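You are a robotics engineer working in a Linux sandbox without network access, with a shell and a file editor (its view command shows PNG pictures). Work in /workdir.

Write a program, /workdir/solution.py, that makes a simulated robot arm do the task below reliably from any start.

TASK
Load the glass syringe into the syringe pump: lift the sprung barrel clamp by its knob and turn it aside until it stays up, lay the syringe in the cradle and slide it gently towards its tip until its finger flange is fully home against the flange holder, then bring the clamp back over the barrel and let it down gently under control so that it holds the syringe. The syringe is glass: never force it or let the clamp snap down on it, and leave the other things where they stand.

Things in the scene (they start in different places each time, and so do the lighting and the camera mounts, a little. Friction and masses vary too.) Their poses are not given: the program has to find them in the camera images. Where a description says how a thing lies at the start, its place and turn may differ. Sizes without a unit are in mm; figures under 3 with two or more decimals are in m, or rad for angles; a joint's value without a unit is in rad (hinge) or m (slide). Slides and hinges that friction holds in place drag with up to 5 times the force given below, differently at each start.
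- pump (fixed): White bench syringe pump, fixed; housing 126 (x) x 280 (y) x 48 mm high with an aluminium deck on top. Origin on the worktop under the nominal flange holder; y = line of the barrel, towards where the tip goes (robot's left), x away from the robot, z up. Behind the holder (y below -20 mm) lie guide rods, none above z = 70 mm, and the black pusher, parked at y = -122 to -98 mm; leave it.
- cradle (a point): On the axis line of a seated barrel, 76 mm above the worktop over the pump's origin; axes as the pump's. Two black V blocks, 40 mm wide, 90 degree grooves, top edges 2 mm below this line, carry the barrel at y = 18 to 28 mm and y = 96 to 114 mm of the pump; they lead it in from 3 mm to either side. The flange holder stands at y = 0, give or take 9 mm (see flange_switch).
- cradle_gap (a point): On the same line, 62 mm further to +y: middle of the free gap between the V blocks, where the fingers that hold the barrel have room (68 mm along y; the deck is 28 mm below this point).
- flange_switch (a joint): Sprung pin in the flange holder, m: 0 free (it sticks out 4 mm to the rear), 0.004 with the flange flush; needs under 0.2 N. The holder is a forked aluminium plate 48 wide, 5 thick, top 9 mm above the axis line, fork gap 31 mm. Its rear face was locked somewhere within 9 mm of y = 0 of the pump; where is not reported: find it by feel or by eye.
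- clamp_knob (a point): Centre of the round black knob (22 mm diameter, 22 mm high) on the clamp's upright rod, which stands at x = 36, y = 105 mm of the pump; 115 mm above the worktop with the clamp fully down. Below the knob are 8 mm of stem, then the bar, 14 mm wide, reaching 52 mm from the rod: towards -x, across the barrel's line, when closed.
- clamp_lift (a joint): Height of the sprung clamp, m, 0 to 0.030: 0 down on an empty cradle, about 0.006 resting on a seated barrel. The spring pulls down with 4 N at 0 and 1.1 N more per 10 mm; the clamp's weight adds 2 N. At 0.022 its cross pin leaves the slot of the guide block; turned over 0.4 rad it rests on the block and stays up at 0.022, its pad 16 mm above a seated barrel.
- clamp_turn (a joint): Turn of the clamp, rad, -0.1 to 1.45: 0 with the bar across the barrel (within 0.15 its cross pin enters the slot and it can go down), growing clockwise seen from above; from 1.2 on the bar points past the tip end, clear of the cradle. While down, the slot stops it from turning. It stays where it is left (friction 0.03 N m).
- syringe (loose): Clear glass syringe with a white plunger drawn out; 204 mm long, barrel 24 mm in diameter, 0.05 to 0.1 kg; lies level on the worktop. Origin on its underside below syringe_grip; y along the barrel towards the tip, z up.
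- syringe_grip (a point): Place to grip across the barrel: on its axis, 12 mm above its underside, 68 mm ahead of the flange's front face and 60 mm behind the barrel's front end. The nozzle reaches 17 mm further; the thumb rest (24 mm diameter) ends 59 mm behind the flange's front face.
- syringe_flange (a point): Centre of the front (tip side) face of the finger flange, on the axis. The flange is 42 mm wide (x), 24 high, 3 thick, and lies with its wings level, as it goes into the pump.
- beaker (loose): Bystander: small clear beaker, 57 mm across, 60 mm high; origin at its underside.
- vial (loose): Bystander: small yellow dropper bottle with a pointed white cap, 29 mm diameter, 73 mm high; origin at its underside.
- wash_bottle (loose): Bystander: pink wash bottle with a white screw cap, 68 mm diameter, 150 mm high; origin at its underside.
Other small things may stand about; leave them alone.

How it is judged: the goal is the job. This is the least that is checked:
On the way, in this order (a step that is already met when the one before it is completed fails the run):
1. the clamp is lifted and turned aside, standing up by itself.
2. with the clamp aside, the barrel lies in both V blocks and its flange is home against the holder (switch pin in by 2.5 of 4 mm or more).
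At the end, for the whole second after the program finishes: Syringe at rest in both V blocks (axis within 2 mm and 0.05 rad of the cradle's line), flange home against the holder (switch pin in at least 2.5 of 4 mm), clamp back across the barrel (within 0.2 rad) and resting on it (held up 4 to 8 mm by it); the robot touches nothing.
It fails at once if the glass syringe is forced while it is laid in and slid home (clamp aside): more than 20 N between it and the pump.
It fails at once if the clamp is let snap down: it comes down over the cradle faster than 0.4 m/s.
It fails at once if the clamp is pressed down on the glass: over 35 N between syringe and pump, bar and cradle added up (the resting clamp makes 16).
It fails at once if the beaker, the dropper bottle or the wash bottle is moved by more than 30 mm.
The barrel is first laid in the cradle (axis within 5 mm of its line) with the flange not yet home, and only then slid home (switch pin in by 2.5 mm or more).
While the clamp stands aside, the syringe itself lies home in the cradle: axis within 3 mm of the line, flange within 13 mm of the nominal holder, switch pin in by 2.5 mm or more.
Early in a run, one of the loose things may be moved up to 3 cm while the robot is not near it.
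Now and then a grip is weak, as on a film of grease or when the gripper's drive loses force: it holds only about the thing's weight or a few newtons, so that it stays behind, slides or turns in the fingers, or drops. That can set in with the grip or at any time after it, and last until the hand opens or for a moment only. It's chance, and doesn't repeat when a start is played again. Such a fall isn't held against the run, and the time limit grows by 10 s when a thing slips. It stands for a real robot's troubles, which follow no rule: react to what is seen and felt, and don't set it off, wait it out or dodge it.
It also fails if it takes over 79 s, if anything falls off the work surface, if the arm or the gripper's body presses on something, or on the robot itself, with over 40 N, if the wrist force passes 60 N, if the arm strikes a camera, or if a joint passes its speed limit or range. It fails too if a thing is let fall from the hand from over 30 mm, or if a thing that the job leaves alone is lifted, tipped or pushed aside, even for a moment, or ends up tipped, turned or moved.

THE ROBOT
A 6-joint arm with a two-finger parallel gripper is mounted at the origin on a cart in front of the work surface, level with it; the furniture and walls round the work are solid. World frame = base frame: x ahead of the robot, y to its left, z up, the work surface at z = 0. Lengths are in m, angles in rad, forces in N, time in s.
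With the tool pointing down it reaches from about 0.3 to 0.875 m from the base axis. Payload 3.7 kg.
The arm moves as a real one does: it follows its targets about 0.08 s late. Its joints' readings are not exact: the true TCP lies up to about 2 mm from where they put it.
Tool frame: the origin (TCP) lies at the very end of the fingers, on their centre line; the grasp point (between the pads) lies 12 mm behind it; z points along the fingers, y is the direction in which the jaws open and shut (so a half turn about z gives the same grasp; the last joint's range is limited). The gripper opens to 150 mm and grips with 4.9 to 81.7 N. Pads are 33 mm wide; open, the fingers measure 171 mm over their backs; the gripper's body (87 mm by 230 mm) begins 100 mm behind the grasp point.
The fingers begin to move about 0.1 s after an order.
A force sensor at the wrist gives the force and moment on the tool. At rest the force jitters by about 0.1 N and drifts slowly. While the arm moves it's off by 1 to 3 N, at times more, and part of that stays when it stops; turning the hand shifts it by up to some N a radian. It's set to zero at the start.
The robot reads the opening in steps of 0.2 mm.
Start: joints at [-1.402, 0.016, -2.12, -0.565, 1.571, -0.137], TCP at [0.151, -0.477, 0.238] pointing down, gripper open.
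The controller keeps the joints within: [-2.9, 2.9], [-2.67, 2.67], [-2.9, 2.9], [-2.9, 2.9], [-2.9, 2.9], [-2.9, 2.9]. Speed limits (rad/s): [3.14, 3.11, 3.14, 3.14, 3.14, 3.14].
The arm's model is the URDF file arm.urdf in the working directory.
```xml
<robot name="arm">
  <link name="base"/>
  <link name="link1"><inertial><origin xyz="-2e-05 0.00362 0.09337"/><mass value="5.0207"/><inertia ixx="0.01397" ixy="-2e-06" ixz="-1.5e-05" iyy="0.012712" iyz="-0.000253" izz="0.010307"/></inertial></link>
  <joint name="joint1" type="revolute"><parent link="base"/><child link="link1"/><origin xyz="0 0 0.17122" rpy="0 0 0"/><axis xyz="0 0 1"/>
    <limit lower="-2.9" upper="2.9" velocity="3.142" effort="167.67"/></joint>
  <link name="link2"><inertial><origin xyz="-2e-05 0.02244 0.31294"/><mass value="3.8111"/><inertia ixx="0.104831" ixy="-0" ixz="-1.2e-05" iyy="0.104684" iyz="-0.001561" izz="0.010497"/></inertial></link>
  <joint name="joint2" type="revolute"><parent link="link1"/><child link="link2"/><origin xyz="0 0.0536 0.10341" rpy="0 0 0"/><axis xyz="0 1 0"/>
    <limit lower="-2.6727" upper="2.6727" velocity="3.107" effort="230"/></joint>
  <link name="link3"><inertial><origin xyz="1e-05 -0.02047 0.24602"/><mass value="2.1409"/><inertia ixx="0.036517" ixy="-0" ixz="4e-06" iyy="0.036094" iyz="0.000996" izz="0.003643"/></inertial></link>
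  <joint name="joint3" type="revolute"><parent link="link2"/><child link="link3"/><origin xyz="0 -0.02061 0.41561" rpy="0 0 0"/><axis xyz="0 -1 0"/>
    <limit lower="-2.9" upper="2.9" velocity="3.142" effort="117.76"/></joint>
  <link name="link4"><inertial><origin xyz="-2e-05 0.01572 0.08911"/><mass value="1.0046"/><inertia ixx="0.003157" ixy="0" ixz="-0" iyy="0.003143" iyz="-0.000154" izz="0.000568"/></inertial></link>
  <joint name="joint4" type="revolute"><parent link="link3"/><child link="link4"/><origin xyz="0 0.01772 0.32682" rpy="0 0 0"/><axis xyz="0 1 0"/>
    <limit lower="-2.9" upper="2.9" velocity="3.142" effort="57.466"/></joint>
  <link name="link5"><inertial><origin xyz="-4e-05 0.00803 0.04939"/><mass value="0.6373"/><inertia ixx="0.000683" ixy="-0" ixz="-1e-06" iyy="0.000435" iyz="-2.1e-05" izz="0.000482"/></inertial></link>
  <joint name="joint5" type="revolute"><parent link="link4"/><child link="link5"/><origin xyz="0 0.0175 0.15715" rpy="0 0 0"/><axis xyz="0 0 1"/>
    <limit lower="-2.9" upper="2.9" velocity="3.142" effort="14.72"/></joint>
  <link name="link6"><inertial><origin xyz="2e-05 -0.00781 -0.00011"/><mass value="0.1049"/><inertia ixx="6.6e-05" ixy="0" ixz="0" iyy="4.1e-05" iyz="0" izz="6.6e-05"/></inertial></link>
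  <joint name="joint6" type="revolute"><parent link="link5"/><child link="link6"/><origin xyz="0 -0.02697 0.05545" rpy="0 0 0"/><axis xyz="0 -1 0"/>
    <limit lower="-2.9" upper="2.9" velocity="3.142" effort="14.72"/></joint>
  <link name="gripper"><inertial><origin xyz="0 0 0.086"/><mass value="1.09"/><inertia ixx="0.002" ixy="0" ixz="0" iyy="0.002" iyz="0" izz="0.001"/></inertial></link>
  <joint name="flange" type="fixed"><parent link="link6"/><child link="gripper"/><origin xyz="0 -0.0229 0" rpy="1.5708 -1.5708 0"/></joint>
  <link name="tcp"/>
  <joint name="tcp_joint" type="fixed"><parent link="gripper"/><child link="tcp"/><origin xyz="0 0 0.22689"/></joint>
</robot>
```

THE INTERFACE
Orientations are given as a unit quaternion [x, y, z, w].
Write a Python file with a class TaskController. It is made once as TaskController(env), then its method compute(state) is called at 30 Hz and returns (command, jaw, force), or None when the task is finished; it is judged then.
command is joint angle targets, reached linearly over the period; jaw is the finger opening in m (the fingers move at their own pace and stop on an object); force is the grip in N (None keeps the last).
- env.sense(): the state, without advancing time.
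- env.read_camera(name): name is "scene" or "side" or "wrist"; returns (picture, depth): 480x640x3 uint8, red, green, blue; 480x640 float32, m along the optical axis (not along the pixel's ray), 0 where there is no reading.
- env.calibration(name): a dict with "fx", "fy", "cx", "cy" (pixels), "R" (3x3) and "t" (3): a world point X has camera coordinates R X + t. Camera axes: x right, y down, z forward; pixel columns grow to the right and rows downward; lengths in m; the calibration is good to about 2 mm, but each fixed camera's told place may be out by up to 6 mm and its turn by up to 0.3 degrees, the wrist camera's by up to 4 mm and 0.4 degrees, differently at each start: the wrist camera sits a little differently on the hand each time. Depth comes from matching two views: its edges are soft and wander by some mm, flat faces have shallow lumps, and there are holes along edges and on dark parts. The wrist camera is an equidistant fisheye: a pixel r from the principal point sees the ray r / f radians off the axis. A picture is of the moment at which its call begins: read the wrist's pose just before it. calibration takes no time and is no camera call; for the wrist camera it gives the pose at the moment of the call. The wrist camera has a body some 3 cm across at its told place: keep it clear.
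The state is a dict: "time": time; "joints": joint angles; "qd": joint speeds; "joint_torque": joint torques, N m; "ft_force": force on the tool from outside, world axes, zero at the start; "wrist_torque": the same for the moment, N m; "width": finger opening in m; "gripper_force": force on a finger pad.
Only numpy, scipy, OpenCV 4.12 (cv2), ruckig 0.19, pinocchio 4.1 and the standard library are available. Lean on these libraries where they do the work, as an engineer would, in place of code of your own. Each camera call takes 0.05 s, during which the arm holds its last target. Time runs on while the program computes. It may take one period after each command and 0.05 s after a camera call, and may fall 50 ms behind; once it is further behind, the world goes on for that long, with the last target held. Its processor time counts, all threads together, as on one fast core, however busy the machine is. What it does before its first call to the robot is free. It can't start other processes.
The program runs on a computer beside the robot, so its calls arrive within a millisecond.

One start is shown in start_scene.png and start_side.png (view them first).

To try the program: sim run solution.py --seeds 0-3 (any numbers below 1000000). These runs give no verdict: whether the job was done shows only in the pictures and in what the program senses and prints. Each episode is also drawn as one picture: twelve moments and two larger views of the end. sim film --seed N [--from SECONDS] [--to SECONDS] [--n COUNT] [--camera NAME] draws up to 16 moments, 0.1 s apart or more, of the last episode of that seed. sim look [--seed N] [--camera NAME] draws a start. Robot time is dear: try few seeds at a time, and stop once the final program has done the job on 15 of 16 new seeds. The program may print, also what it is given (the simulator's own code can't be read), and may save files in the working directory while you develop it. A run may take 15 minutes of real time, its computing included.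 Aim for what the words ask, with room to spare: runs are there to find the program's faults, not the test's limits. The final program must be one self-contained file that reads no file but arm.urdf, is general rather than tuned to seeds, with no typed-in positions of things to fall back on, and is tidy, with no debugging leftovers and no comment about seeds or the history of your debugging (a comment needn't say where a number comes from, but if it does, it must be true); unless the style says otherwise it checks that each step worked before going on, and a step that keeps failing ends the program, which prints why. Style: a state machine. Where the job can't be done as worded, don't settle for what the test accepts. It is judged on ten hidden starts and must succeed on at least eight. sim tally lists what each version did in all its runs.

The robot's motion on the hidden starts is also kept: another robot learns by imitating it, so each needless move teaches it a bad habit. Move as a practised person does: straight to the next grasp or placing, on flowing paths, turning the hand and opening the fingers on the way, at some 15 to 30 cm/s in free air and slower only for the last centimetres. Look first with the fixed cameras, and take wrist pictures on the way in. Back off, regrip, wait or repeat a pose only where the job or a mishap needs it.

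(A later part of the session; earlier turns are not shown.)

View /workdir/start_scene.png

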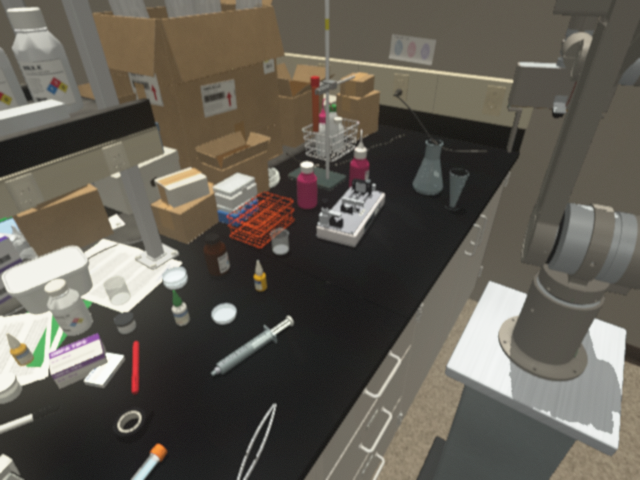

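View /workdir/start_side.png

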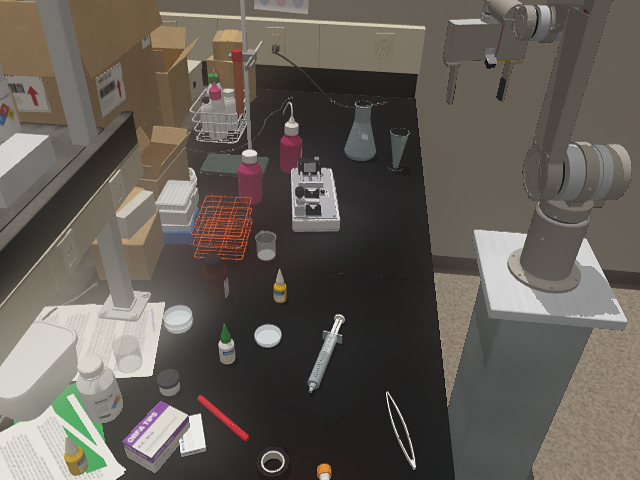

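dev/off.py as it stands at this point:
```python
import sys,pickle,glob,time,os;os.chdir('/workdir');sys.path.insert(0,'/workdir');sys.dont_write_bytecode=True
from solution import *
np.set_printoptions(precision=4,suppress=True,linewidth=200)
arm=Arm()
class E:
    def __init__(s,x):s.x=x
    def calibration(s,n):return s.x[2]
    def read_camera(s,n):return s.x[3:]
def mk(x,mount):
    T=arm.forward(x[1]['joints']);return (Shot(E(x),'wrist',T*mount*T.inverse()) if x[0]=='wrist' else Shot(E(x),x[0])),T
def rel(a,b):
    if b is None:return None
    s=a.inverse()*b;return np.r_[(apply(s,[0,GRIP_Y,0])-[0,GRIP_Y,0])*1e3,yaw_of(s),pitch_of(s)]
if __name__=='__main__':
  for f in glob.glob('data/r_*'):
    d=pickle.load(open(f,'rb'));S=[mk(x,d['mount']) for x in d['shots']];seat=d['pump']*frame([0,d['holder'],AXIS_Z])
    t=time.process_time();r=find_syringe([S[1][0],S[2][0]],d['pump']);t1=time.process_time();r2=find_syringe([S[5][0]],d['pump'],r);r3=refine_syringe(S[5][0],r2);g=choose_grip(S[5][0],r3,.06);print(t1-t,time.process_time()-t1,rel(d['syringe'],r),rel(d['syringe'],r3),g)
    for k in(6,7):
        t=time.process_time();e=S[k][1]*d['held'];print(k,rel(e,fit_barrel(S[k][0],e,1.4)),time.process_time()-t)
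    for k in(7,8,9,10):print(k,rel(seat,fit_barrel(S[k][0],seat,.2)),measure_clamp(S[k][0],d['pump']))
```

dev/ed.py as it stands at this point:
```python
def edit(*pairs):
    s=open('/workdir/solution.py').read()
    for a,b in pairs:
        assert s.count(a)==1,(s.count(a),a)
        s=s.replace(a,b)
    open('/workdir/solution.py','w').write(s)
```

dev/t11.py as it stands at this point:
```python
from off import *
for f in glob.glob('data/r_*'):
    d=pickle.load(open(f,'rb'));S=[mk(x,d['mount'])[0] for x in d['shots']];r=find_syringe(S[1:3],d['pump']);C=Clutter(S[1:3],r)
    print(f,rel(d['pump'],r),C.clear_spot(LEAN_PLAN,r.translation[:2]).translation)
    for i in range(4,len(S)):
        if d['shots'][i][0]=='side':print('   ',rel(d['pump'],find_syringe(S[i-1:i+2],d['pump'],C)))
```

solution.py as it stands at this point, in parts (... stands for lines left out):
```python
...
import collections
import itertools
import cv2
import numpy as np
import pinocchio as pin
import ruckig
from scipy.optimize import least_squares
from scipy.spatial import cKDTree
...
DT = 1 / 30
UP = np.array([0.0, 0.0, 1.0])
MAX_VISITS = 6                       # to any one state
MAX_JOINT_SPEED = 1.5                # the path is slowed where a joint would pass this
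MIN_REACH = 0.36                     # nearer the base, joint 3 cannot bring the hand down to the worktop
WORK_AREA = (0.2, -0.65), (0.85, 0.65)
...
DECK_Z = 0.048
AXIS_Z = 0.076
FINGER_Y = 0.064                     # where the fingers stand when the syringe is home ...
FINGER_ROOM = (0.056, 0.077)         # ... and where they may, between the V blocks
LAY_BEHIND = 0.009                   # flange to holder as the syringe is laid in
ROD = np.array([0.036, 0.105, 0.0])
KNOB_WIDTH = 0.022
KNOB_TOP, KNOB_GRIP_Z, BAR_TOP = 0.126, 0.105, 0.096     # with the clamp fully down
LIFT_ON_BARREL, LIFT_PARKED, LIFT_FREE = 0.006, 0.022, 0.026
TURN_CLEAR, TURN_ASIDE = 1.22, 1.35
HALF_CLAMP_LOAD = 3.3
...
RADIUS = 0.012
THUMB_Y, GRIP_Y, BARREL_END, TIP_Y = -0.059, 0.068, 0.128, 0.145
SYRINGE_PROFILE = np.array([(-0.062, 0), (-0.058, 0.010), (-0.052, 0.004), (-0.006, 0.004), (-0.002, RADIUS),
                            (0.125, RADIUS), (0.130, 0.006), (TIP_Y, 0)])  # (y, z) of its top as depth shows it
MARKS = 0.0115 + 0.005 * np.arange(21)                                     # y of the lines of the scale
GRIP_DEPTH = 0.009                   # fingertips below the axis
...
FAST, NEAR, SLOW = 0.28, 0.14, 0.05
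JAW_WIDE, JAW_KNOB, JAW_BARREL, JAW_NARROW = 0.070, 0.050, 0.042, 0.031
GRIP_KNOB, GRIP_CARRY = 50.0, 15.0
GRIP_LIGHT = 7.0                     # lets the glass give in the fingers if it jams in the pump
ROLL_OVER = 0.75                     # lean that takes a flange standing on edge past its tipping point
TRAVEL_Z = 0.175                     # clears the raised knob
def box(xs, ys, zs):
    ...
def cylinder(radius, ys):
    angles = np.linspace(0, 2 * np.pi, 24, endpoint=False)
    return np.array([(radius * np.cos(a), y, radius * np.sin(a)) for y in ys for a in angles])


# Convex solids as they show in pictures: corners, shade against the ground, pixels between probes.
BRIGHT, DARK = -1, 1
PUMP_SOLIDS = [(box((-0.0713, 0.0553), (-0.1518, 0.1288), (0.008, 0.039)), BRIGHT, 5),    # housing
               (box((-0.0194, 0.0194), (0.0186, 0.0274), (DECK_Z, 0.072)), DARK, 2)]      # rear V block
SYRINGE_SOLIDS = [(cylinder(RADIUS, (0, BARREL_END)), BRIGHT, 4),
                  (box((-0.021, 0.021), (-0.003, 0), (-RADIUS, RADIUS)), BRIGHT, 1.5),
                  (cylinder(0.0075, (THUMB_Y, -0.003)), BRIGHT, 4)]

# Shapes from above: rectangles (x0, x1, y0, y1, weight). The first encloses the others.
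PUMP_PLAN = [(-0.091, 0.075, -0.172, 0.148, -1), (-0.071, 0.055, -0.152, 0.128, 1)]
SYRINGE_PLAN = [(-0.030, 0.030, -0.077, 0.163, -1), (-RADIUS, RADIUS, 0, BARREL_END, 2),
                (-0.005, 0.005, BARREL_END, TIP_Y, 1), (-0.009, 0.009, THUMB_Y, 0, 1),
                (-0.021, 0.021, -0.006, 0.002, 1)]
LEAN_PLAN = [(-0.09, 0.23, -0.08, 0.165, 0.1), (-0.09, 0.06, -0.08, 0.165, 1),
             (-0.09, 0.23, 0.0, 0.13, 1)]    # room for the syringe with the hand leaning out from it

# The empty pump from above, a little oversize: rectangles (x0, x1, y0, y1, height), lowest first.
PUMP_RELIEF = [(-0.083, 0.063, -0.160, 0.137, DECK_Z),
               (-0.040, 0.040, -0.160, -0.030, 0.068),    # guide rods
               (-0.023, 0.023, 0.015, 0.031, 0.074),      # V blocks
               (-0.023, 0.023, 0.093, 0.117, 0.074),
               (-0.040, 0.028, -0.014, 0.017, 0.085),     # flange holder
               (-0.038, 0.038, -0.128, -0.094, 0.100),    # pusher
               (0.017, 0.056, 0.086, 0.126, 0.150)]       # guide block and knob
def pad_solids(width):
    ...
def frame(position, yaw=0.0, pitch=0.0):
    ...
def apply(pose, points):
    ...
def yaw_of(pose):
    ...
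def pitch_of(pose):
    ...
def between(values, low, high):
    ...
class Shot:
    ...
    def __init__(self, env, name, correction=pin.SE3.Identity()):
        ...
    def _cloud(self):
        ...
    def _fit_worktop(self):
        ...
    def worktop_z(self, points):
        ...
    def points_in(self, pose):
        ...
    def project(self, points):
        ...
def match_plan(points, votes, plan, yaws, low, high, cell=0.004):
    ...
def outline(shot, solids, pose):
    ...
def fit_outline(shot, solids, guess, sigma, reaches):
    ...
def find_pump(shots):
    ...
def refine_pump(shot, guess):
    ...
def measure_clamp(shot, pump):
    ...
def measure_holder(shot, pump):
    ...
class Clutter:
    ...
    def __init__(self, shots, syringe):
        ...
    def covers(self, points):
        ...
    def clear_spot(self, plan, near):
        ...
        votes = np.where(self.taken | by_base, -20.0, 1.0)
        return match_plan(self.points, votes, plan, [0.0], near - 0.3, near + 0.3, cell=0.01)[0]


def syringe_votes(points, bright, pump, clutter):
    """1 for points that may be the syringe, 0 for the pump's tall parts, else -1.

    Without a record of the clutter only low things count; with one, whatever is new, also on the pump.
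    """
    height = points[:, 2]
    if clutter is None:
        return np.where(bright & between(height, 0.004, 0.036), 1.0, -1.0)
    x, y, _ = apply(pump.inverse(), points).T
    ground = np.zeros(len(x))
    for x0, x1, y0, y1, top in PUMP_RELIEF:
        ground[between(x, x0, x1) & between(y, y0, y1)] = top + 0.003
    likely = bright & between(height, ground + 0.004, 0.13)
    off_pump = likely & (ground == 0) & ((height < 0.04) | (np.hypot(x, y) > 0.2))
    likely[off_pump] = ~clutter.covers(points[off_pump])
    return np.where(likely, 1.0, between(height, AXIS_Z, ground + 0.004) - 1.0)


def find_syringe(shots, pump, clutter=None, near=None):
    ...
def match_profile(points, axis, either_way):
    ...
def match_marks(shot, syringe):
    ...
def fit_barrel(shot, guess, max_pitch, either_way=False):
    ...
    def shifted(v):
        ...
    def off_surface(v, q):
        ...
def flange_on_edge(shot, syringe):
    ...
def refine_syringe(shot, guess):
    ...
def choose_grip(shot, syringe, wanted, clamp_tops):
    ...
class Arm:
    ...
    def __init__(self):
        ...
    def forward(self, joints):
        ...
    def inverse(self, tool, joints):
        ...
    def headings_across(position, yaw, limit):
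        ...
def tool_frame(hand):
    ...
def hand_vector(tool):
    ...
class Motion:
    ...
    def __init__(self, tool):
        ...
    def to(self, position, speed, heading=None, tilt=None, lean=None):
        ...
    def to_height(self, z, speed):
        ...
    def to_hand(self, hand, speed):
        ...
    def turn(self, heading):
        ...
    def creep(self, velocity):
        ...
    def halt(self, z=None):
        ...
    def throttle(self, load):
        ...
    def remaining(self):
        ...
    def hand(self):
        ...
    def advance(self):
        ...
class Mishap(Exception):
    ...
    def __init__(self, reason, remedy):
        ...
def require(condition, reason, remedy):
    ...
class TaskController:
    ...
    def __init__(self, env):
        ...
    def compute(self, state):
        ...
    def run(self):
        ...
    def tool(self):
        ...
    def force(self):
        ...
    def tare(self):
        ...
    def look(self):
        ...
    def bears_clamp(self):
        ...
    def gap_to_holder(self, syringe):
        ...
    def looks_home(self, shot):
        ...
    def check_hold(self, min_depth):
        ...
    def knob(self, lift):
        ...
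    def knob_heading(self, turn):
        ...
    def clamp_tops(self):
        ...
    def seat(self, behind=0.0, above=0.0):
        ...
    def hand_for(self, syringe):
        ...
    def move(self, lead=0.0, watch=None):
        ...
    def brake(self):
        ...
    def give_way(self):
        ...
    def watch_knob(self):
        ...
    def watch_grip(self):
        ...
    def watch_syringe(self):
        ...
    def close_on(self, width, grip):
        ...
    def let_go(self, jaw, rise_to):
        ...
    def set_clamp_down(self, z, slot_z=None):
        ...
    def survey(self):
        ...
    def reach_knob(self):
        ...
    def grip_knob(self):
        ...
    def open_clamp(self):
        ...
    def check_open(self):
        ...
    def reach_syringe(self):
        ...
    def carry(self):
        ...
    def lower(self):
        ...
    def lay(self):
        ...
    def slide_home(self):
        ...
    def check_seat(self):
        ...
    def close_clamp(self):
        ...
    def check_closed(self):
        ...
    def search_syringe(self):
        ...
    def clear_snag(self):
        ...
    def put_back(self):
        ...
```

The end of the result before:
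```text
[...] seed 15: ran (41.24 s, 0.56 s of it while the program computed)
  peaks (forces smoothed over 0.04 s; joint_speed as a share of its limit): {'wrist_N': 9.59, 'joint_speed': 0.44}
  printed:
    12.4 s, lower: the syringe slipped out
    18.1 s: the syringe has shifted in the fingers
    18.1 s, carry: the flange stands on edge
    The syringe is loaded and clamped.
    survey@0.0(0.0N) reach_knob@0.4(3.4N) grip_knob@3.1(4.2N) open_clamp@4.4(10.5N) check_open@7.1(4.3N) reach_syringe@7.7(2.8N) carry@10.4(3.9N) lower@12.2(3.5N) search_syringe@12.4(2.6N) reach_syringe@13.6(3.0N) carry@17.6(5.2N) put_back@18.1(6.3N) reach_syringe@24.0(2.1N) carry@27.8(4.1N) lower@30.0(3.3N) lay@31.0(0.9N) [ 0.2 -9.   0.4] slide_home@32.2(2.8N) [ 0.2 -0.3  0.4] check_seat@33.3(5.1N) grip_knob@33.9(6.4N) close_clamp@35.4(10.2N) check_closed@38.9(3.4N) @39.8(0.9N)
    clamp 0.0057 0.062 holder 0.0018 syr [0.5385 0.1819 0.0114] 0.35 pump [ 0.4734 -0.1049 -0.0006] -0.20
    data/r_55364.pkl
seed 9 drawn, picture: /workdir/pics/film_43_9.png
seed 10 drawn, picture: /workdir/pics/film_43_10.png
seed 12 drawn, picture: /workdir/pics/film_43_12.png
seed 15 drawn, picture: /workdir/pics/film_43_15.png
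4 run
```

```bash
cd /workdir/dev; cat > t12.py <<'E'
from off import *
import solution as so
sc=[];mp=so.match_plan;fo=so.fit_outline
def a(*x,**k):r=mp(*x,**k);sc.append(round(r[1],2));return r
def b(*x,**k):r=fo(*x,**k);sc.append('fit %.2f'%r[1]);return r
so.match_plan=a;so.fit_outline=b
for f in glob.glob('data/r_*'):
    d=pickle.load(open(f,'rb'));S=[mk(x,d['mount'])[0] for x in d['shots'][:7]];sc.clear()
    p=find_pump(S[1:3]);r=find_syringe(S[1:3],p);refine_pump(S[3],p);k=6 if '56034' in f else 5;refine_syringe(S[k],find_syringe([S[k]],p,near=r))
    P=np.vstack([np.c_[s.points[:,:2],s.height] for s in S[1:3]]);v=syringe_votes(P,np.concatenate([s.bright for s in S[1:3]]),p,None)
    rev=mp(P,v,SYRINGE_PLAN,yaw_of(r)+np.pi+np.array([-.03,0,.03]),*WORK_AREA)[1]
    for s in S[1:3]:q=s.points_in(r);s.bright&=~((abs(q[:,0])<.03)&between(q[:,1],-.07,.16))
    find_syringe(S[1:3],p);print(sc,'rev %.2f'%rev,rel(d['pump'],p))
E
python t12.py; cd ..; awk 'length>120{print FILENAME": "FNR}' solution.py; sed -n '/^# -* the task/,$p' solution.py
```

```text
[0.67, 0.62, 0.77, 0.8, 'fit 0.80', 0.85, 0.83, 'fit 0.81', 0.47, 0.46] rev 0.74 [-2.3547  9.4571  0.6268 -0.0193 -0.    ]
[0.72, 0.66, 0.75, 0.77, 'fit 0.83', 0.88, 0.88, 'fit 0.76', 0.47, 0.47] rev 0.73 [ 3.9221  8.735  -0.5577 -0.001  -0.    ]
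[0.59, 0.53, 0.67, 0.69, 'fit 0.89', 0.9, 0.9, 'fit 0.84', 0.46, 0.47] rev 0.66 [ 7.1365 10.5206 -0.0401 -0.0352 -0.    ]
[0.64, 0.59, 0.74, 0.77, 'fit 0.78', 0.91, 0.87, 'fit 0.87', 0.49, 0.5] rev 0.74 [-3.5421 17.1555  0.2633  0.0146 -0.    ]
[0.7, 0.65, 0.77, 0.77, 'fit 0.82', 0.88, 0.91, 'fit 0.87', 0.46, 0.45] rev 0.73 [-2.7233  6.9383 -0.9188  0.0058  0.    ]
[0.67, 0.61, 0.78, 0.82, 'fit 0.79', 0.9, 0.9, 'fit 0.73', 0.46, 0.48] rev 0.76 [ 1.8117  7.9598 -0.4259  0.0027  0.    ]
[0.73, 0.65, 0.68, 0.68, 'fit 0.77', 0.86, 0.9, 'fit 0.83', 0.44, 0.45] rev 0.63 [-0.9023  4.1629  0.9257 -0.0057 -0.    ]
[0.68, 0.59, 0.79, 0.79, 'fit 0.84', 0.88, 0.87, 'fit 0.80', 0.46, 0.45] rev 0.75 [ 6.1141 13.3162 -1.0905  0.0031  0.    ]
# ---------------------------------------------------------------------------- the task

class Mishap(Exception):
    """A failed check: why, and the state that deals with it."""

    def __init__(self, reason, remedy):
        super().__init__(reason)
        self.remedy = remedy


def require(condition, reason, remedy):
    if not condition:
        raise Mishap(reason, remedy)


class TaskController:
    """Each state is a generator that yields once a control period and returns the next state.

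    survey > reach_knob > grip_knob > open_clamp > check_open > reach_syringe > carry > lower >
    lay > slide_home > check_seat > grip_knob > close_clamp > check_closed.
    search_syringe, clear_snag and put_back are entered only after a mishap.
    """

    def __init__(self, env):
        self.arm = Arm()
        self.env = env
        self.state = env.sense()
        self.joints = np.array(self.state["joints"], float)
        self.motion = Motion(self.tool())
        self.jaw, self.grip = self.state["width"], GRIP_KNOB
        self.recent_forces = collections.deque(maxlen=4)
        self.force_zero = np.zeros(3)
        self.mount = pin.SE3.Identity()      # correction of the wrist camera's pose, tool frame
        self.pump = self.syringe = None      # poses in the world
        self.clutter = None
        self.rest = None                     # where the syringe was first picked up
        self.held = None                     # the syringe in the tool frame
        self.on_edge = False                 # its flange's wings are not level
        self.holder = None                   # y of the flange holder's rear face on the pump
        self.lift = self.turn = None         # the clamp as last seen
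        self.home = False                    # the flange has been felt against the holder
        self.machine = self.run()

    def compute(self, state):
        self.state = state
        self.recent_forces.append(np.array(state["ft_force"]))
        try:
            next(self.machine)
        except StopIteration:
            return None
        joints = self.arm.inverse(self.motion.advance(), self.joints)
        self.motion.throttle(abs(joints - self.joints).max() / (MAX_JOINT_SPEED * DT))
        self.joints = joints
        return self.joints, self.jaw, self.grip

    def run(self):
        step, visits, trouble = self.survey, collections.Counter(), None
        while step is not None:
            visits[step.__name__] += 1
            if visits[step.__name__] > MAX_VISITS:
                print(f"Giving up at {step.__name__}: {trouble}.")
                return
            try:
                step = yield from step()
            except Mishap as mishap:
                print(f"{self.state['time']:.1f} s, {step.__name__}: {mishap}")
                step, trouble = mishap.remedy, str(mishap)
        print("The syringe is loaded and clamped.")

    # ---- sensing

    def tool(self):
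        return self.arm.forward(self.state["joints"])

    def force(self):
        return self.recent_forces[-1] - self.force_zero

    def tare(self):
        self.force_zero = np.mean(self.recent_forces, 0)

    def look(self):
        self.state = self.env.sense()
        tool = self.tool()
        return Shot(self.env, "wrist", tool * self.mount * tool.inverse())

    def bears_clamp(self):
        return self.force()[2] < -HALF_CLAMP_LOAD

    def gap_to_holder(self, syringe):
        """How far the flange is behind the holder, or None unless the barrel lies in both V blocks."""
        ends = apply(self.pump.inverse() * syringe, [[0, 0.02, 0], [0, 0.1, 0]])
        if np.hypot(ends[:, 0], ends[:, 2] - AXIS_Z).max() > 0.003:
            return None
        return self.holder - (ends[0, 1] - 0.02)

    def looks_home(self, shot):
        seen = fit_barrel(shot, self.seat(), 0.2)
        gap = None if seen is None else self.gap_to_holder(seen)
        return gap is not None and abs(gap) < 0.003

    def check_hold(self, min_depth):
        """See how the syringe lies in the fingers. A small slip is allowed for; a large one needs a new grip."""
        shot = self.look()
        expected = self.tool() * self.held
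        seen = fit_barrel(shot, expected, 1.4)
        self.on_edge = seen is not None and flange_on_edge(shot, seen)
        require(seen is not None, "the syringe is not seen in the hand", self.put_back)
        slip = expected.inverse() * seen
        _, along, drop = apply(slip, [0, GRIP_Y, 0]) - [0, GRIP_Y, 0]
        if abs(drop) > 0.002 or abs(pitch_of(slip)) > 0.025:
            print(f"{self.state['time']:.1f} s: the syringe has shifted in the fingers")
            self.held = self.held * frame(slip.translation * [0, 1, 1], pitch=pitch_of(slip))
        elif abs(along) > 0.001:
            self.held = self.held * frame([0, along, 0])
        _, along, tips = self.held.inverse().translation
        require(not self.on_edge, "the flange stands on edge", self.put_back)
        require(abs(pitch_of(self.held)) < 0.2 and between(self.holder + along, *FINGER_ROOM) and -tips > min_depth,
                "the syringe lies badly in the fingers", self.put_back)

    # ---- places

    def knob(self, lift):
        return apply(self.pump, ROD + (KNOB_GRIP_Z + lift) * UP)

    def knob_heading(self, turn):
        """With the clamp aside the hand is headed as for the syringe."""
        return yaw_of(self.pump) - np.pi / 2 + TURN_ASIDE - turn

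    def clamp_tops(self):
        """The top of the knob and of the bar's end, as last seen."""
        bar_end = 0.045 * np.array([-np.cos(self.turn), np.sin(self.turn), 0]) + BAR_TOP * UP
        return apply(self.pump, ROD + self.lift * UP + [KNOB_TOP * UP, bar_end])

    def seat(self, behind=0.0, above=0.0):
        """The syringe's pose in or over the cradle."""
        return self.pump * frame([0, self.holder - behind, AXIS_Z + above])

    def hand_for(self, syringe):
        """The hand vector that brings the held syringe to a pose."""
        return hand_vector(syringe * self.held.inverse())

    # ---- actions

    def move(self, lead=0.0, watch=None):
        """Follow the path until `lead` seconds before its end, calling `watch` every period."""
        while self.motion.remaining() > lead:
            if watch:
                watch()
            yield

    def brake(self):
        """Come smoothly to a stop on the path."""
        while self.motion.remaining() > 0 and self.motion.pace > 0.2:
            self.motion.pace -= 0.2
            yield
        self.motion.halt()

    def give_way(self):
        """Yield sideways to whatever the hand is coupled to."""
        push = self.force() * [1, 1, 0]
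        self.motion.creep(np.clip(0.0008 * (push - np.clip(push, -1, 1)), -0.008, 0.008))

    def watch_knob(self):
        self.give_way()
        load = self.force_zero[2] - min(self.recent_forces[-1][2], self.recent_forces[-2][2])
        require(load > HALF_CLAMP_LOAD, "the knob slipped", self.check_closed if self.home else self.check_open)

    def watch_grip(self):
        require(self.state["width"] > 2 * RADIUS - 0.006, "the syringe slipped out", self.search_syringe)

    def watch_syringe(self):
        self.watch_grip()
        require(np.linalg.norm(self.force()) < 9, "the syringe touched something", self.clear_snag)

    def close_on(self, width, grip):
        """Close the fingers as the hand arrives. Returns whether they stopped at the expected width."""
        yield from self.move(0.05)
        self.jaw, self.grip = 0.0, grip
        widths = []
        while len(widths) < 8 or (np.ptp(widths[-3:]) > 0.0003 and len(widths) < 60):
            yield
            widths.append(self.state["width"])
            if widths[-1] > width + 0.004:
                self.tare()
            else:
                self.give_way()
        return abs(widths[-1] - width) < 0.003

    def let_go(self, jaw, rise_to):
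        """Stop, open the fingers and start to withdraw along them."""
        self.motion.halt()
        self.jaw = jaw
        for _ in range(30):
            yield
            if self.state["width"] > JAW_NARROW - 0.003:
                break
        position, along = self.motion.goal[:3], tool_frame(self.motion.goal).rotation[:, 2]
        self.motion.to(position + along * (rise_to - position[2]) / along[2], FAST)

    def set_clamp_down(self, z, slot_z=None):
        """Lower the knob until something else bears the clamp, which is expected at hand height z."""
        speed = 0.0
        while self.bears_clamp() and self.motion.goal[2] > z - 0.008:
            height = self.motion.goal[2]
            entering_slot = slot_z is not None and height > slot_z - 0.002
            wanted = np.clip(4 * (height - z - 0.0005), 0.004, 0.015 if entering_slot else 0.035)
            speed = min(wanted, speed + 0.2 * DT)
            self.motion.creep(-speed * UP)
            self.give_way()
            yield
        self.motion.halt(self.tool().translation[2] - 0.0002)

    # ---- states

    def survey(self):
        """Calibrate the wrist camera on the finger pads; find the pump and the syringe with the fixed cameras."""
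        tool = self.tool()
        seen, share = fit_outline(Shot(self.env, "wrist"), pad_solids(self.state["width"]), tool,
                                  [0.003] * 6, (12, 6, 3, 2))
        require(share > 0.4, "the wrist camera does not show the finger pads", self.survey)
        self.mount = seen.inverse() * tool
        shots = [Shot(self.env, name) for name in ("side", "scene")]
        self.pump = find_pump(shots)
        require(self.pump is not None, "the pump is not seen", self.survey)
        self.syringe = find_syringe(shots, self.pump)
        require(self.syringe is not None, "the syringe is not seen", self.survey)
        self.clutter = Clutter(shots, self.syringe)
        yield
        return self.reach_knob

    def reach_knob(self):
        """Go over the knob, and measure the pump on the way down."""
        self.jaw = JAW_WIDE
        self.motion.to(self.knob(0.1), FAST, self.knob_heading(0), 0.0)
        yield from self.move(0.5)
        self.motion.to(self.knob(0.04), NEAR)
        yield from self.move(0.42)
        shot = self.look()
        pump = refine_pump(shot, self.pump)
        require(pump is not None, "the pump's outline does not fit", self.reach_knob)
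        clamp, self.holder = measure_clamp(shot, pump), measure_holder(shot, pump)
        self.pump = pump
        require(clamp is not None and self.holder is not None, "clamp or flange holder not seen", self.reach_knob)
        self.lift, self.turn = clamp
        return self.grip_knob

    def grip_knob(self):
        lift = min((0, LIFT_ON_BARREL, LIFT_PARKED), key=lambda stop: abs(stop - self.lift))
        if abs(lift - self.lift) < 0.003:
            self.lift = lift
        self.jaw = JAW_KNOB
        self.motion.to([*self.knob(0)[:2], self.motion.goal[2]], FAST, self.knob_heading(self.turn), 0.0)
        yield from self.move(0.37)
        self.motion.to(self.knob(self.lift), NEAR)
        gripped = yield from self.close_on(KNOB_WIDTH, GRIP_KNOB)
        require(gripped, "the fingers missed the knob", self.check_closed if self.home else self.check_open)
        return self.close_clamp if self.home else self.open_clamp

    def open_clamp(self):
        """Lift the clamp out of its slot, turn it aside and set it on its block."""
        self.motion.to_height(self.knob(LIFT_FREE)[2], 0.06)
        for _ in range(10):
            self.give_way()
            yield
        yield from self.move(0.1, self.watch_knob)
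        self.motion.turn(self.knob_heading(TURN_ASIDE))
        yield from self.move(0.25, self.watch_knob)
        yield from self.set_clamp_down(self.knob(LIFT_PARKED)[2])
        return self.check_open

    def check_open(self):
        """Let the knob go and see, while leaving, that the clamp stands aside."""
        yield from self.let_go(JAW_WIDE, TRAVEL_Z + 0.01)
        yield from self.move(0.38)
        shot = self.look()
        clamp = measure_clamp(shot, self.pump)
        require(clamp is not None, "the clamp is not seen", self.check_open)
        self.lift, self.turn = clamp
        require(self.lift > LIFT_PARKED - 0.004 and self.turn > TURN_CLEAR, "the clamp is not aside", self.grip_knob)
        if self.rest is None:   # the cradle is still empty, and seen here from straight above
            pump = refine_pump(shot, self.pump)
            holder = None if pump is None else measure_holder(shot, pump)
            if holder is not None:
                self.pump, self.holder = pump, holder
        return self.reach_syringe

    def reach_syringe(self):
        """Go over the syringe, measure it on the way down, and grip the barrel."""
        wanted = min(GRIP_Y, FINGER_Y - self.holder)
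        at = apply(self.syringe, [0, wanted, 0])
        require(np.hypot(*at[:2]) > MIN_REACH, "the syringe lies too near the base", self.search_syringe)
        first_time = self.rest is None   # later it may lie by or on the pump, so it is viewed from higher up
        self.jaw = JAW_WIDE
        heading = self.arm.headings_across(at, yaw_of(self.syringe), 2.78)[0]
        self.motion.to([*at[:2], 0.137 if first_time else TRAVEL_Z - 0.015], FAST, heading, tilt=0.0, lean=0.0)
        if first_time:
            yield from self.move(0.55)
            self.motion.to_height(0.062, NEAR)
        yield from self.move(0.55 if first_time else 0.1)

        shot = self.look()
        rough = find_syringe([shot], self.pump, None if first_time else self.clutter, near=self.syringe)
        syringe = None if rough is None else refine_syringe(shot, rough)
        require(syringe is not None, "the syringe is not where it was seen", self.search_syringe)
        reversed_ = syringe.rotation[:, 1] @ self.syringe.rotation[:, 1] < 0
        self.syringe = syringe
        require(not reversed_, "the syringe lies the other way round", self.reach_syringe)
        gap = self.gap_to_holder(syringe)
        in_cradle = gap is not None and gap > -0.003 and not flange_on_edge(shot, syringe)
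        if in_cradle:
            self.syringe = self.seat(gap)
        grip = choose_grip(shot, self.syringe, wanted, self.clamp_tops())
        require(grip is not None, "there is no room for the fingers", self.search_syringe)
        along, self.jaw = grip

        at = apply(self.syringe, [0, along, -GRIP_DEPTH])
        yaw = yaw_of(self.syringe)
        heading = min(self.arm.headings_across(at, yaw, 2.88), key=lambda h: abs(h - self.motion.goal[3]))
        tilt = pitch_of(self.syringe) * np.sin(yaw - heading)
        normal = self.syringe.rotation[:, 2]
        self.motion.to(at + normal * (self.motion.goal[2] - at[2]) / normal[2], NEAR, heading, tilt)
        yield from self.move(0.38)
        self.motion.to(at, NEAR)
        gripped = yield from self.close_on(2 * RADIUS, GRIP_LIGHT if at[2] > 2 * RADIUS else GRIP_CARRY)
        require(gripped, "the fingers missed the barrel", self.search_syringe)

        self.held = tool_frame(self.motion.goal).inverse() * self.syringe
        if self.rest is None:
            self.rest = self.syringe
        return self.slide_home if in_cradle else self.carry

    def carry(self):
        """Lift the syringe and bring it over the cradle."""
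        from_pump = self.motion.goal[2] > DECK_Z
        self.motion.to_height(TRAVEL_Z, FAST)
        yield from self.move(0.3 if from_pump else 0.6, self.watch_grip)
        self.grip = GRIP_CARRY
        self.check_hold(min_depth=0.006)
        hand = self.hand_for(self.seat(LAY_BEHIND))
        self.motion.to([*hand[:2], TRAVEL_Z], FAST, *hand[3:])
        yield from self.move(0.45, self.watch_syringe)
        return self.lower

    def lower(self):
        """Bring the barrel down to just above the V blocks."""
        self.motion.to_hand(self.hand_for(self.seat(LAY_BEHIND, 0.025)), 0.2)
        yield from self.move(0.36, self.watch_syringe)
        self.check_hold(min_depth=-0.003)   # this near the cradle a shallow hold will do
        self.motion.to_hand(self.hand_for(self.seat(LAY_BEHIND, 0.025)), NEAR)   # makes up for any slip
        yield from self.move(0.36, self.watch_syringe)
        self.grip = GRIP_LIGHT
        self.motion.to_hand(self.hand_for(self.seat(LAY_BEHIND, 0.007)), SLOW)
        yield from self.move(0.15, self.watch_syringe)
        return self.lay

    def lay(self):
        """Let the barrel down ever more slowly until the V blocks are felt."""
        seat_z = self.hand_for(self.seat(LAY_BEHIND))[2]
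        while True:
            self.watch_grip()
            above = self.tool().translation[2] - seat_z
            require(above > -0.004, "the V blocks are not felt", self.clear_snag)
            if self.force()[2] > (3.0 if above > 0.002 else 0.9):
                break
            if above > 0.002:
                self.tare()
            self.motion.creep(-np.clip(5 * (self.motion.goal[2] - seat_z - 0.001), 0.0025, 0.012) * UP)
            self.give_way()
            yield
        self.motion.halt(self.tool().translation[2])
        require(above < 0.003, "the syringe stopped above the V blocks", self.clear_snag)
        return self.slide_home

    def slide_home(self):
        """Slide the syringe towards its tip, resting lightly in the blocks, until the holder stops the flange."""
        across, ahead, _ = self.pump.rotation.T
        target = self.hand_for(self.seat())[:3]
        while not self.home:
            to_go = (target - self.tool().translation) @ ahead
            resistance = -self.force() @ ahead
            require((target - self.motion.goal[:3]) @ ahead > -0.005, "the holder is not felt", self.check_seat)
            self.home = to_go < 0.003 and resistance > 2.5
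            require(self.home or resistance < 6, "the syringe is stuck short of the holder", self.check_seat)
            _, _, support = force = self.force()
            comply = 0.0005 * ((support - 0.8) * UP + (force @ across) * across)
            self.motion.creep((0.012 if to_go > 0.004 else 0.006) * ahead + comply)
            yield
        return self.check_seat

    def check_seat(self):
        """Let the syringe go and see, while leaving, that it lies home."""
        yield from self.let_go(JAW_KNOB, TRAVEL_Z - 0.005)
        yield from self.move(0.5)
        self.syringe = self.seat()
        self.home = self.home and self.looks_home(self.look())
        require(self.home, "the syringe is not home", self.reach_syringe)
        return self.grip_knob

    def close_clamp(self):
        """Lift the clamp off its block, turn it over the barrel and let it down."""
        self.motion.to_height(self.knob(LIFT_FREE)[2], SLOW)
        yield from self.move(0.0, self.give_way)
        self.motion.turn(self.knob_heading(0))
        yield from self.move(0.1, self.watch_knob)
        yield from self.set_clamp_down(self.knob(LIFT_ON_BARREL)[2], self.knob(LIFT_PARKED)[2])
        return self.check_closed

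    def check_closed(self):
        """Let the knob go, and see that the clamp holds the seated syringe."""
        yield from self.let_go(JAW_KNOB, self.motion.hand()[2] + 0.045)
        yield from self.move()
        shot = self.look()
        clamp = measure_clamp(shot, self.pump)
        require(clamp is not None, "the clamp is not seen", self.check_closed)
        self.lift, self.turn = clamp
        require(abs(self.lift - LIFT_ON_BARREL) < 0.003 and abs(self.turn) < 0.2,
                "the clamp is not resting on the barrel", self.grip_knob)
        self.home = self.looks_home(shot) or self.looks_home(self.look())
        require(self.home, "the syringe has moved under the clamp", self.grip_knob)
        return None

    def search_syringe(self):
        """Lift the empty hand clear and look for the syringe with all cameras."""
        yield from self.brake()
        yield from self.let_go(max(self.jaw, JAW_NARROW), TRAVEL_Z + 0.04)
        yield from self.move(0.4)
        self.jaw = JAW_WIDE
        yield from self.move()
        shots = [self.look(), Shot(self.env, "side"), Shot(self.env, "scene")]
        syringe = find_syringe(shots, self.pump, None if self.rest is None else self.clutter)
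        require(syringe is not None, "the syringe is not seen", self.search_syringe)
        self.syringe = syringe
        return self.reach_syringe

    def clear_snag(self):
        """Grip anew if the syringe has slipped into the cradle; else lift it out for another try."""
        self.motion.halt(self.tool().translation[2] + 0.001)
        yield
        seen = fit_barrel(self.look(), self.seat(LAY_BEHIND), 0.2)
        return self.carry if seen is None or self.gap_to_holder(seen) is None else self.check_seat

    def put_back(self):
        """Lay a badly held syringe down where it came from, to grip it anew.

        One with its flange on edge goes to a clear spot, where the hand leans outwards so that it settles flat.
        """
        place = self.rest
        if self.on_edge:
            place = frame(place.translation * UP) * self.clutter.clear_spot(LEAN_PLAN, place.translation[:2])
        _, along, tips = self.held.inverse().translation
        at = apply(place, [0, along, 0.010 if self.on_edge else max(tips, -GRIP_DEPTH) + 0.002])
        heading = min(self.arm.headings_across(at, yaw_of(place), 2.78), key=lambda h: abs(h - self.hand_for(place)[3]))
        lean = ROLL_OVER * np.sign(np.sin(heading)) if self.on_edge else 0.0
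        hang = 0.14 * abs(np.sin(pitch_of(self.held)))
        yield from self.brake()
        if np.linalg.norm(at[:2] - self.motion.goal[:2]) > 0.05:
            self.motion.to_height(TRAVEL_Z + hang, FAST)
            yield from self.move(0.3, self.watch_grip)
        self.motion.to([*at[:2], self.motion.goal[2]], FAST, heading, 0.0)
        yield from self.move(0.4, self.watch_grip)
        self.motion.to([*at[:2], min(self.motion.goal[2], at[2] + hang + 0.015)], NEAR, lean=lean)
        yield from self.move(0.25, self.watch_grip)
        self.grip = GRIP_LIGHT
        self.motion.to(at, 0.025)
        while self.motion.remaining() > 0 and self.force()[2] < 4:
            yield
        self.motion.halt(self.tool().translation[2])
        yield from self.let_go(JAW_NARROW + 0.004, at[2] + 0.04)
        yield from self.move(0.25)
        self.syringe = place
        return self.reach_syringe
```

```bash
cd /workdir/dev; python - <<'E'
from ed import edit
edit(("(-0.071, 0.055, -0.152, 0.128, 1)]","(-0.071, 0.055, -0.125, 0.128, 1),\n             (-0.091, 0.075, -0.172, -0.125, 0)]    # the pusher hides the rear end"),
('''(-0.005, 0.005, BARREL_END, TIP_Y, 1), (-0.009, 0.009, THUMB_Y, 0, 1),
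                (-0.021, 0.021, -0.006, 0.002, 1)]''','''(-0.005, 0.005, BARREL_END, TIP_Y, 1), (-0.008, 0.008, THUMB_Y, 0, 1),
                (-0.021, 0.021, -0.006, 0.002, 4), (-RADIUS, RADIUS, THUMB_Y, THUMB_Y + 0.006, 3)]'''),
('''            resistance = -self.force() @ ahead
''','''            side, resistance, support = self.force() @ self.pump.rotation * [1, -1, 1]
            friction = 0.7 * (abs(side) + max(support, 0))
'''),
("resistance > 2.5\n","resistance > min(1.8 + friction, 5)\n"),
("            _, _, support = force = self.force()\n",""),("(force @ across) * across","side * across"),
("    def grip_knob(self):\n",'    def grip_knob(self):\n        """Come down on the knob with the hand turned as far as the clamp is, and grip it."""\n'),
("        self.clutter = None\n","        self.clutter = None                  # as surveyed\n"),
("Without a record of the clutter only low","The points' z is their height over the worktop.\n    Without a record of the clutter only low"))
s=open('t12.py').read()
s=s.replace("    for s in S[1:3]:q=","    s=S[k];P=np.c_[s.points[:,:2],s.height];w=find_syringe([s],p,near=r);del sc[-2:];sc.append('wrev %.2f'%mp(P,syringe_votes(P,s.bright,p,None),SYRINGE_PLAN,yaw_of(w)+np.pi+np.array([-.03,0,.03]),*WORK_AREA)[1])\n    for s in S[1:3]:q=")
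open('t12.py','w').write(s)
E
python t12.py; python t11.py | head -8
```

```text
[0.74, 0.69, 0.75, 0.78, 'fit 0.80', 0.84, 0.81, 'fit 0.81', 'wrev 0.69', 0.46, 0.45] rev 0.69 [-2.3547  9.4571  0.6268 -0.0193 -0.    ]
[0.79, 0.73, 0.74, 0.77, 'fit 0.83', 0.88, 0.87, 'fit 0.76', 'wrev 0.74', 0.46, 0.47] rev 0.68 [ 3.9221  8.735  -0.5577 -0.001  -0.    ]
[0.66, 0.59, 0.67, 0.69, 'fit 0.88', 0.88, 0.89, 'fit 0.84', 'wrev 0.76', 0.45, 0.48] rev 0.64 [ 5.541  10.7207 -0.0401 -0.0152 -0.    ]
[0.71, 0.64, 0.74, 0.76, 'fit 0.78', 0.88, 0.85, 'fit 0.87', 'wrev 0.75', 0.47, 0.5] rev 0.69 [-0.0362 14.842   0.2633 -0.0254 -0.    ]
[0.75, 0.71, 0.78, 0.76, 'fit 0.82', 0.86, 0.89, 'fit 0.87', 'wrev 0.75', 0.43, 0.42] rev 0.68 [-2.7233  6.9383 -0.9188  0.0058  0.    ]
[0.74, 0.67, 0.76, 0.81, 'fit 0.79', 0.88, 0.89, 'fit 0.73', 'wrev 0.76', 0.41, 0.42] rev 0.72 [ 1.8117  7.9598 -0.4259  0.0027  0.    ]
[0.79, 0.71, 0.66, 0.66, 'fit 0.77', 0.85, 0.89, 'fit 0.83', 'wrev 0.73', 0.43, 0.46] rev 0.60 [-0.6516  6.1471  0.9257 -0.0057 -0.    ]
[0.75, 0.65, 0.76, 0.78, 'fit 0.85', 0.87, 0.86, 'fit 0.80', 'wrev 0.74', 0.4, 0.4] rev 0.70 [ 6.0584  4.6065 -1.0905  0.0031  0.    ]
data/r_55364.pkl [-45.1072 263.9942  12.6268   0.5548  -0.    ] [0.3639 0.2382 0.    ]
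    [  9.7225 132.7804  36.1785   0.0559  -0.38  ]
data/r_55979.pkl [-117.5188  262.1001   11.4423   -0.161    -0.    ] [0.3753 0.2195 0.    ]
    [-86.5011 149.6891  11.4423  -0.6846   0.    ]
data/r_54971.pkl [-326.461   381.8617   11.9599    0.6637   -0.    ] [0.372  0.2239 0.    ]
data/r_53403.pkl [-19.6939 411.0732  12.2633   0.1146  -0.    ] [0.4073 0.0155 0.    ]
data/r_55881.pkl [-31.1956 357.4018  11.0812   0.3152   0.    ] [0.3439 0.2664 0.    ]
    [ 10.9792 169.9708  11.0812  -1.4003   0.    ]
```

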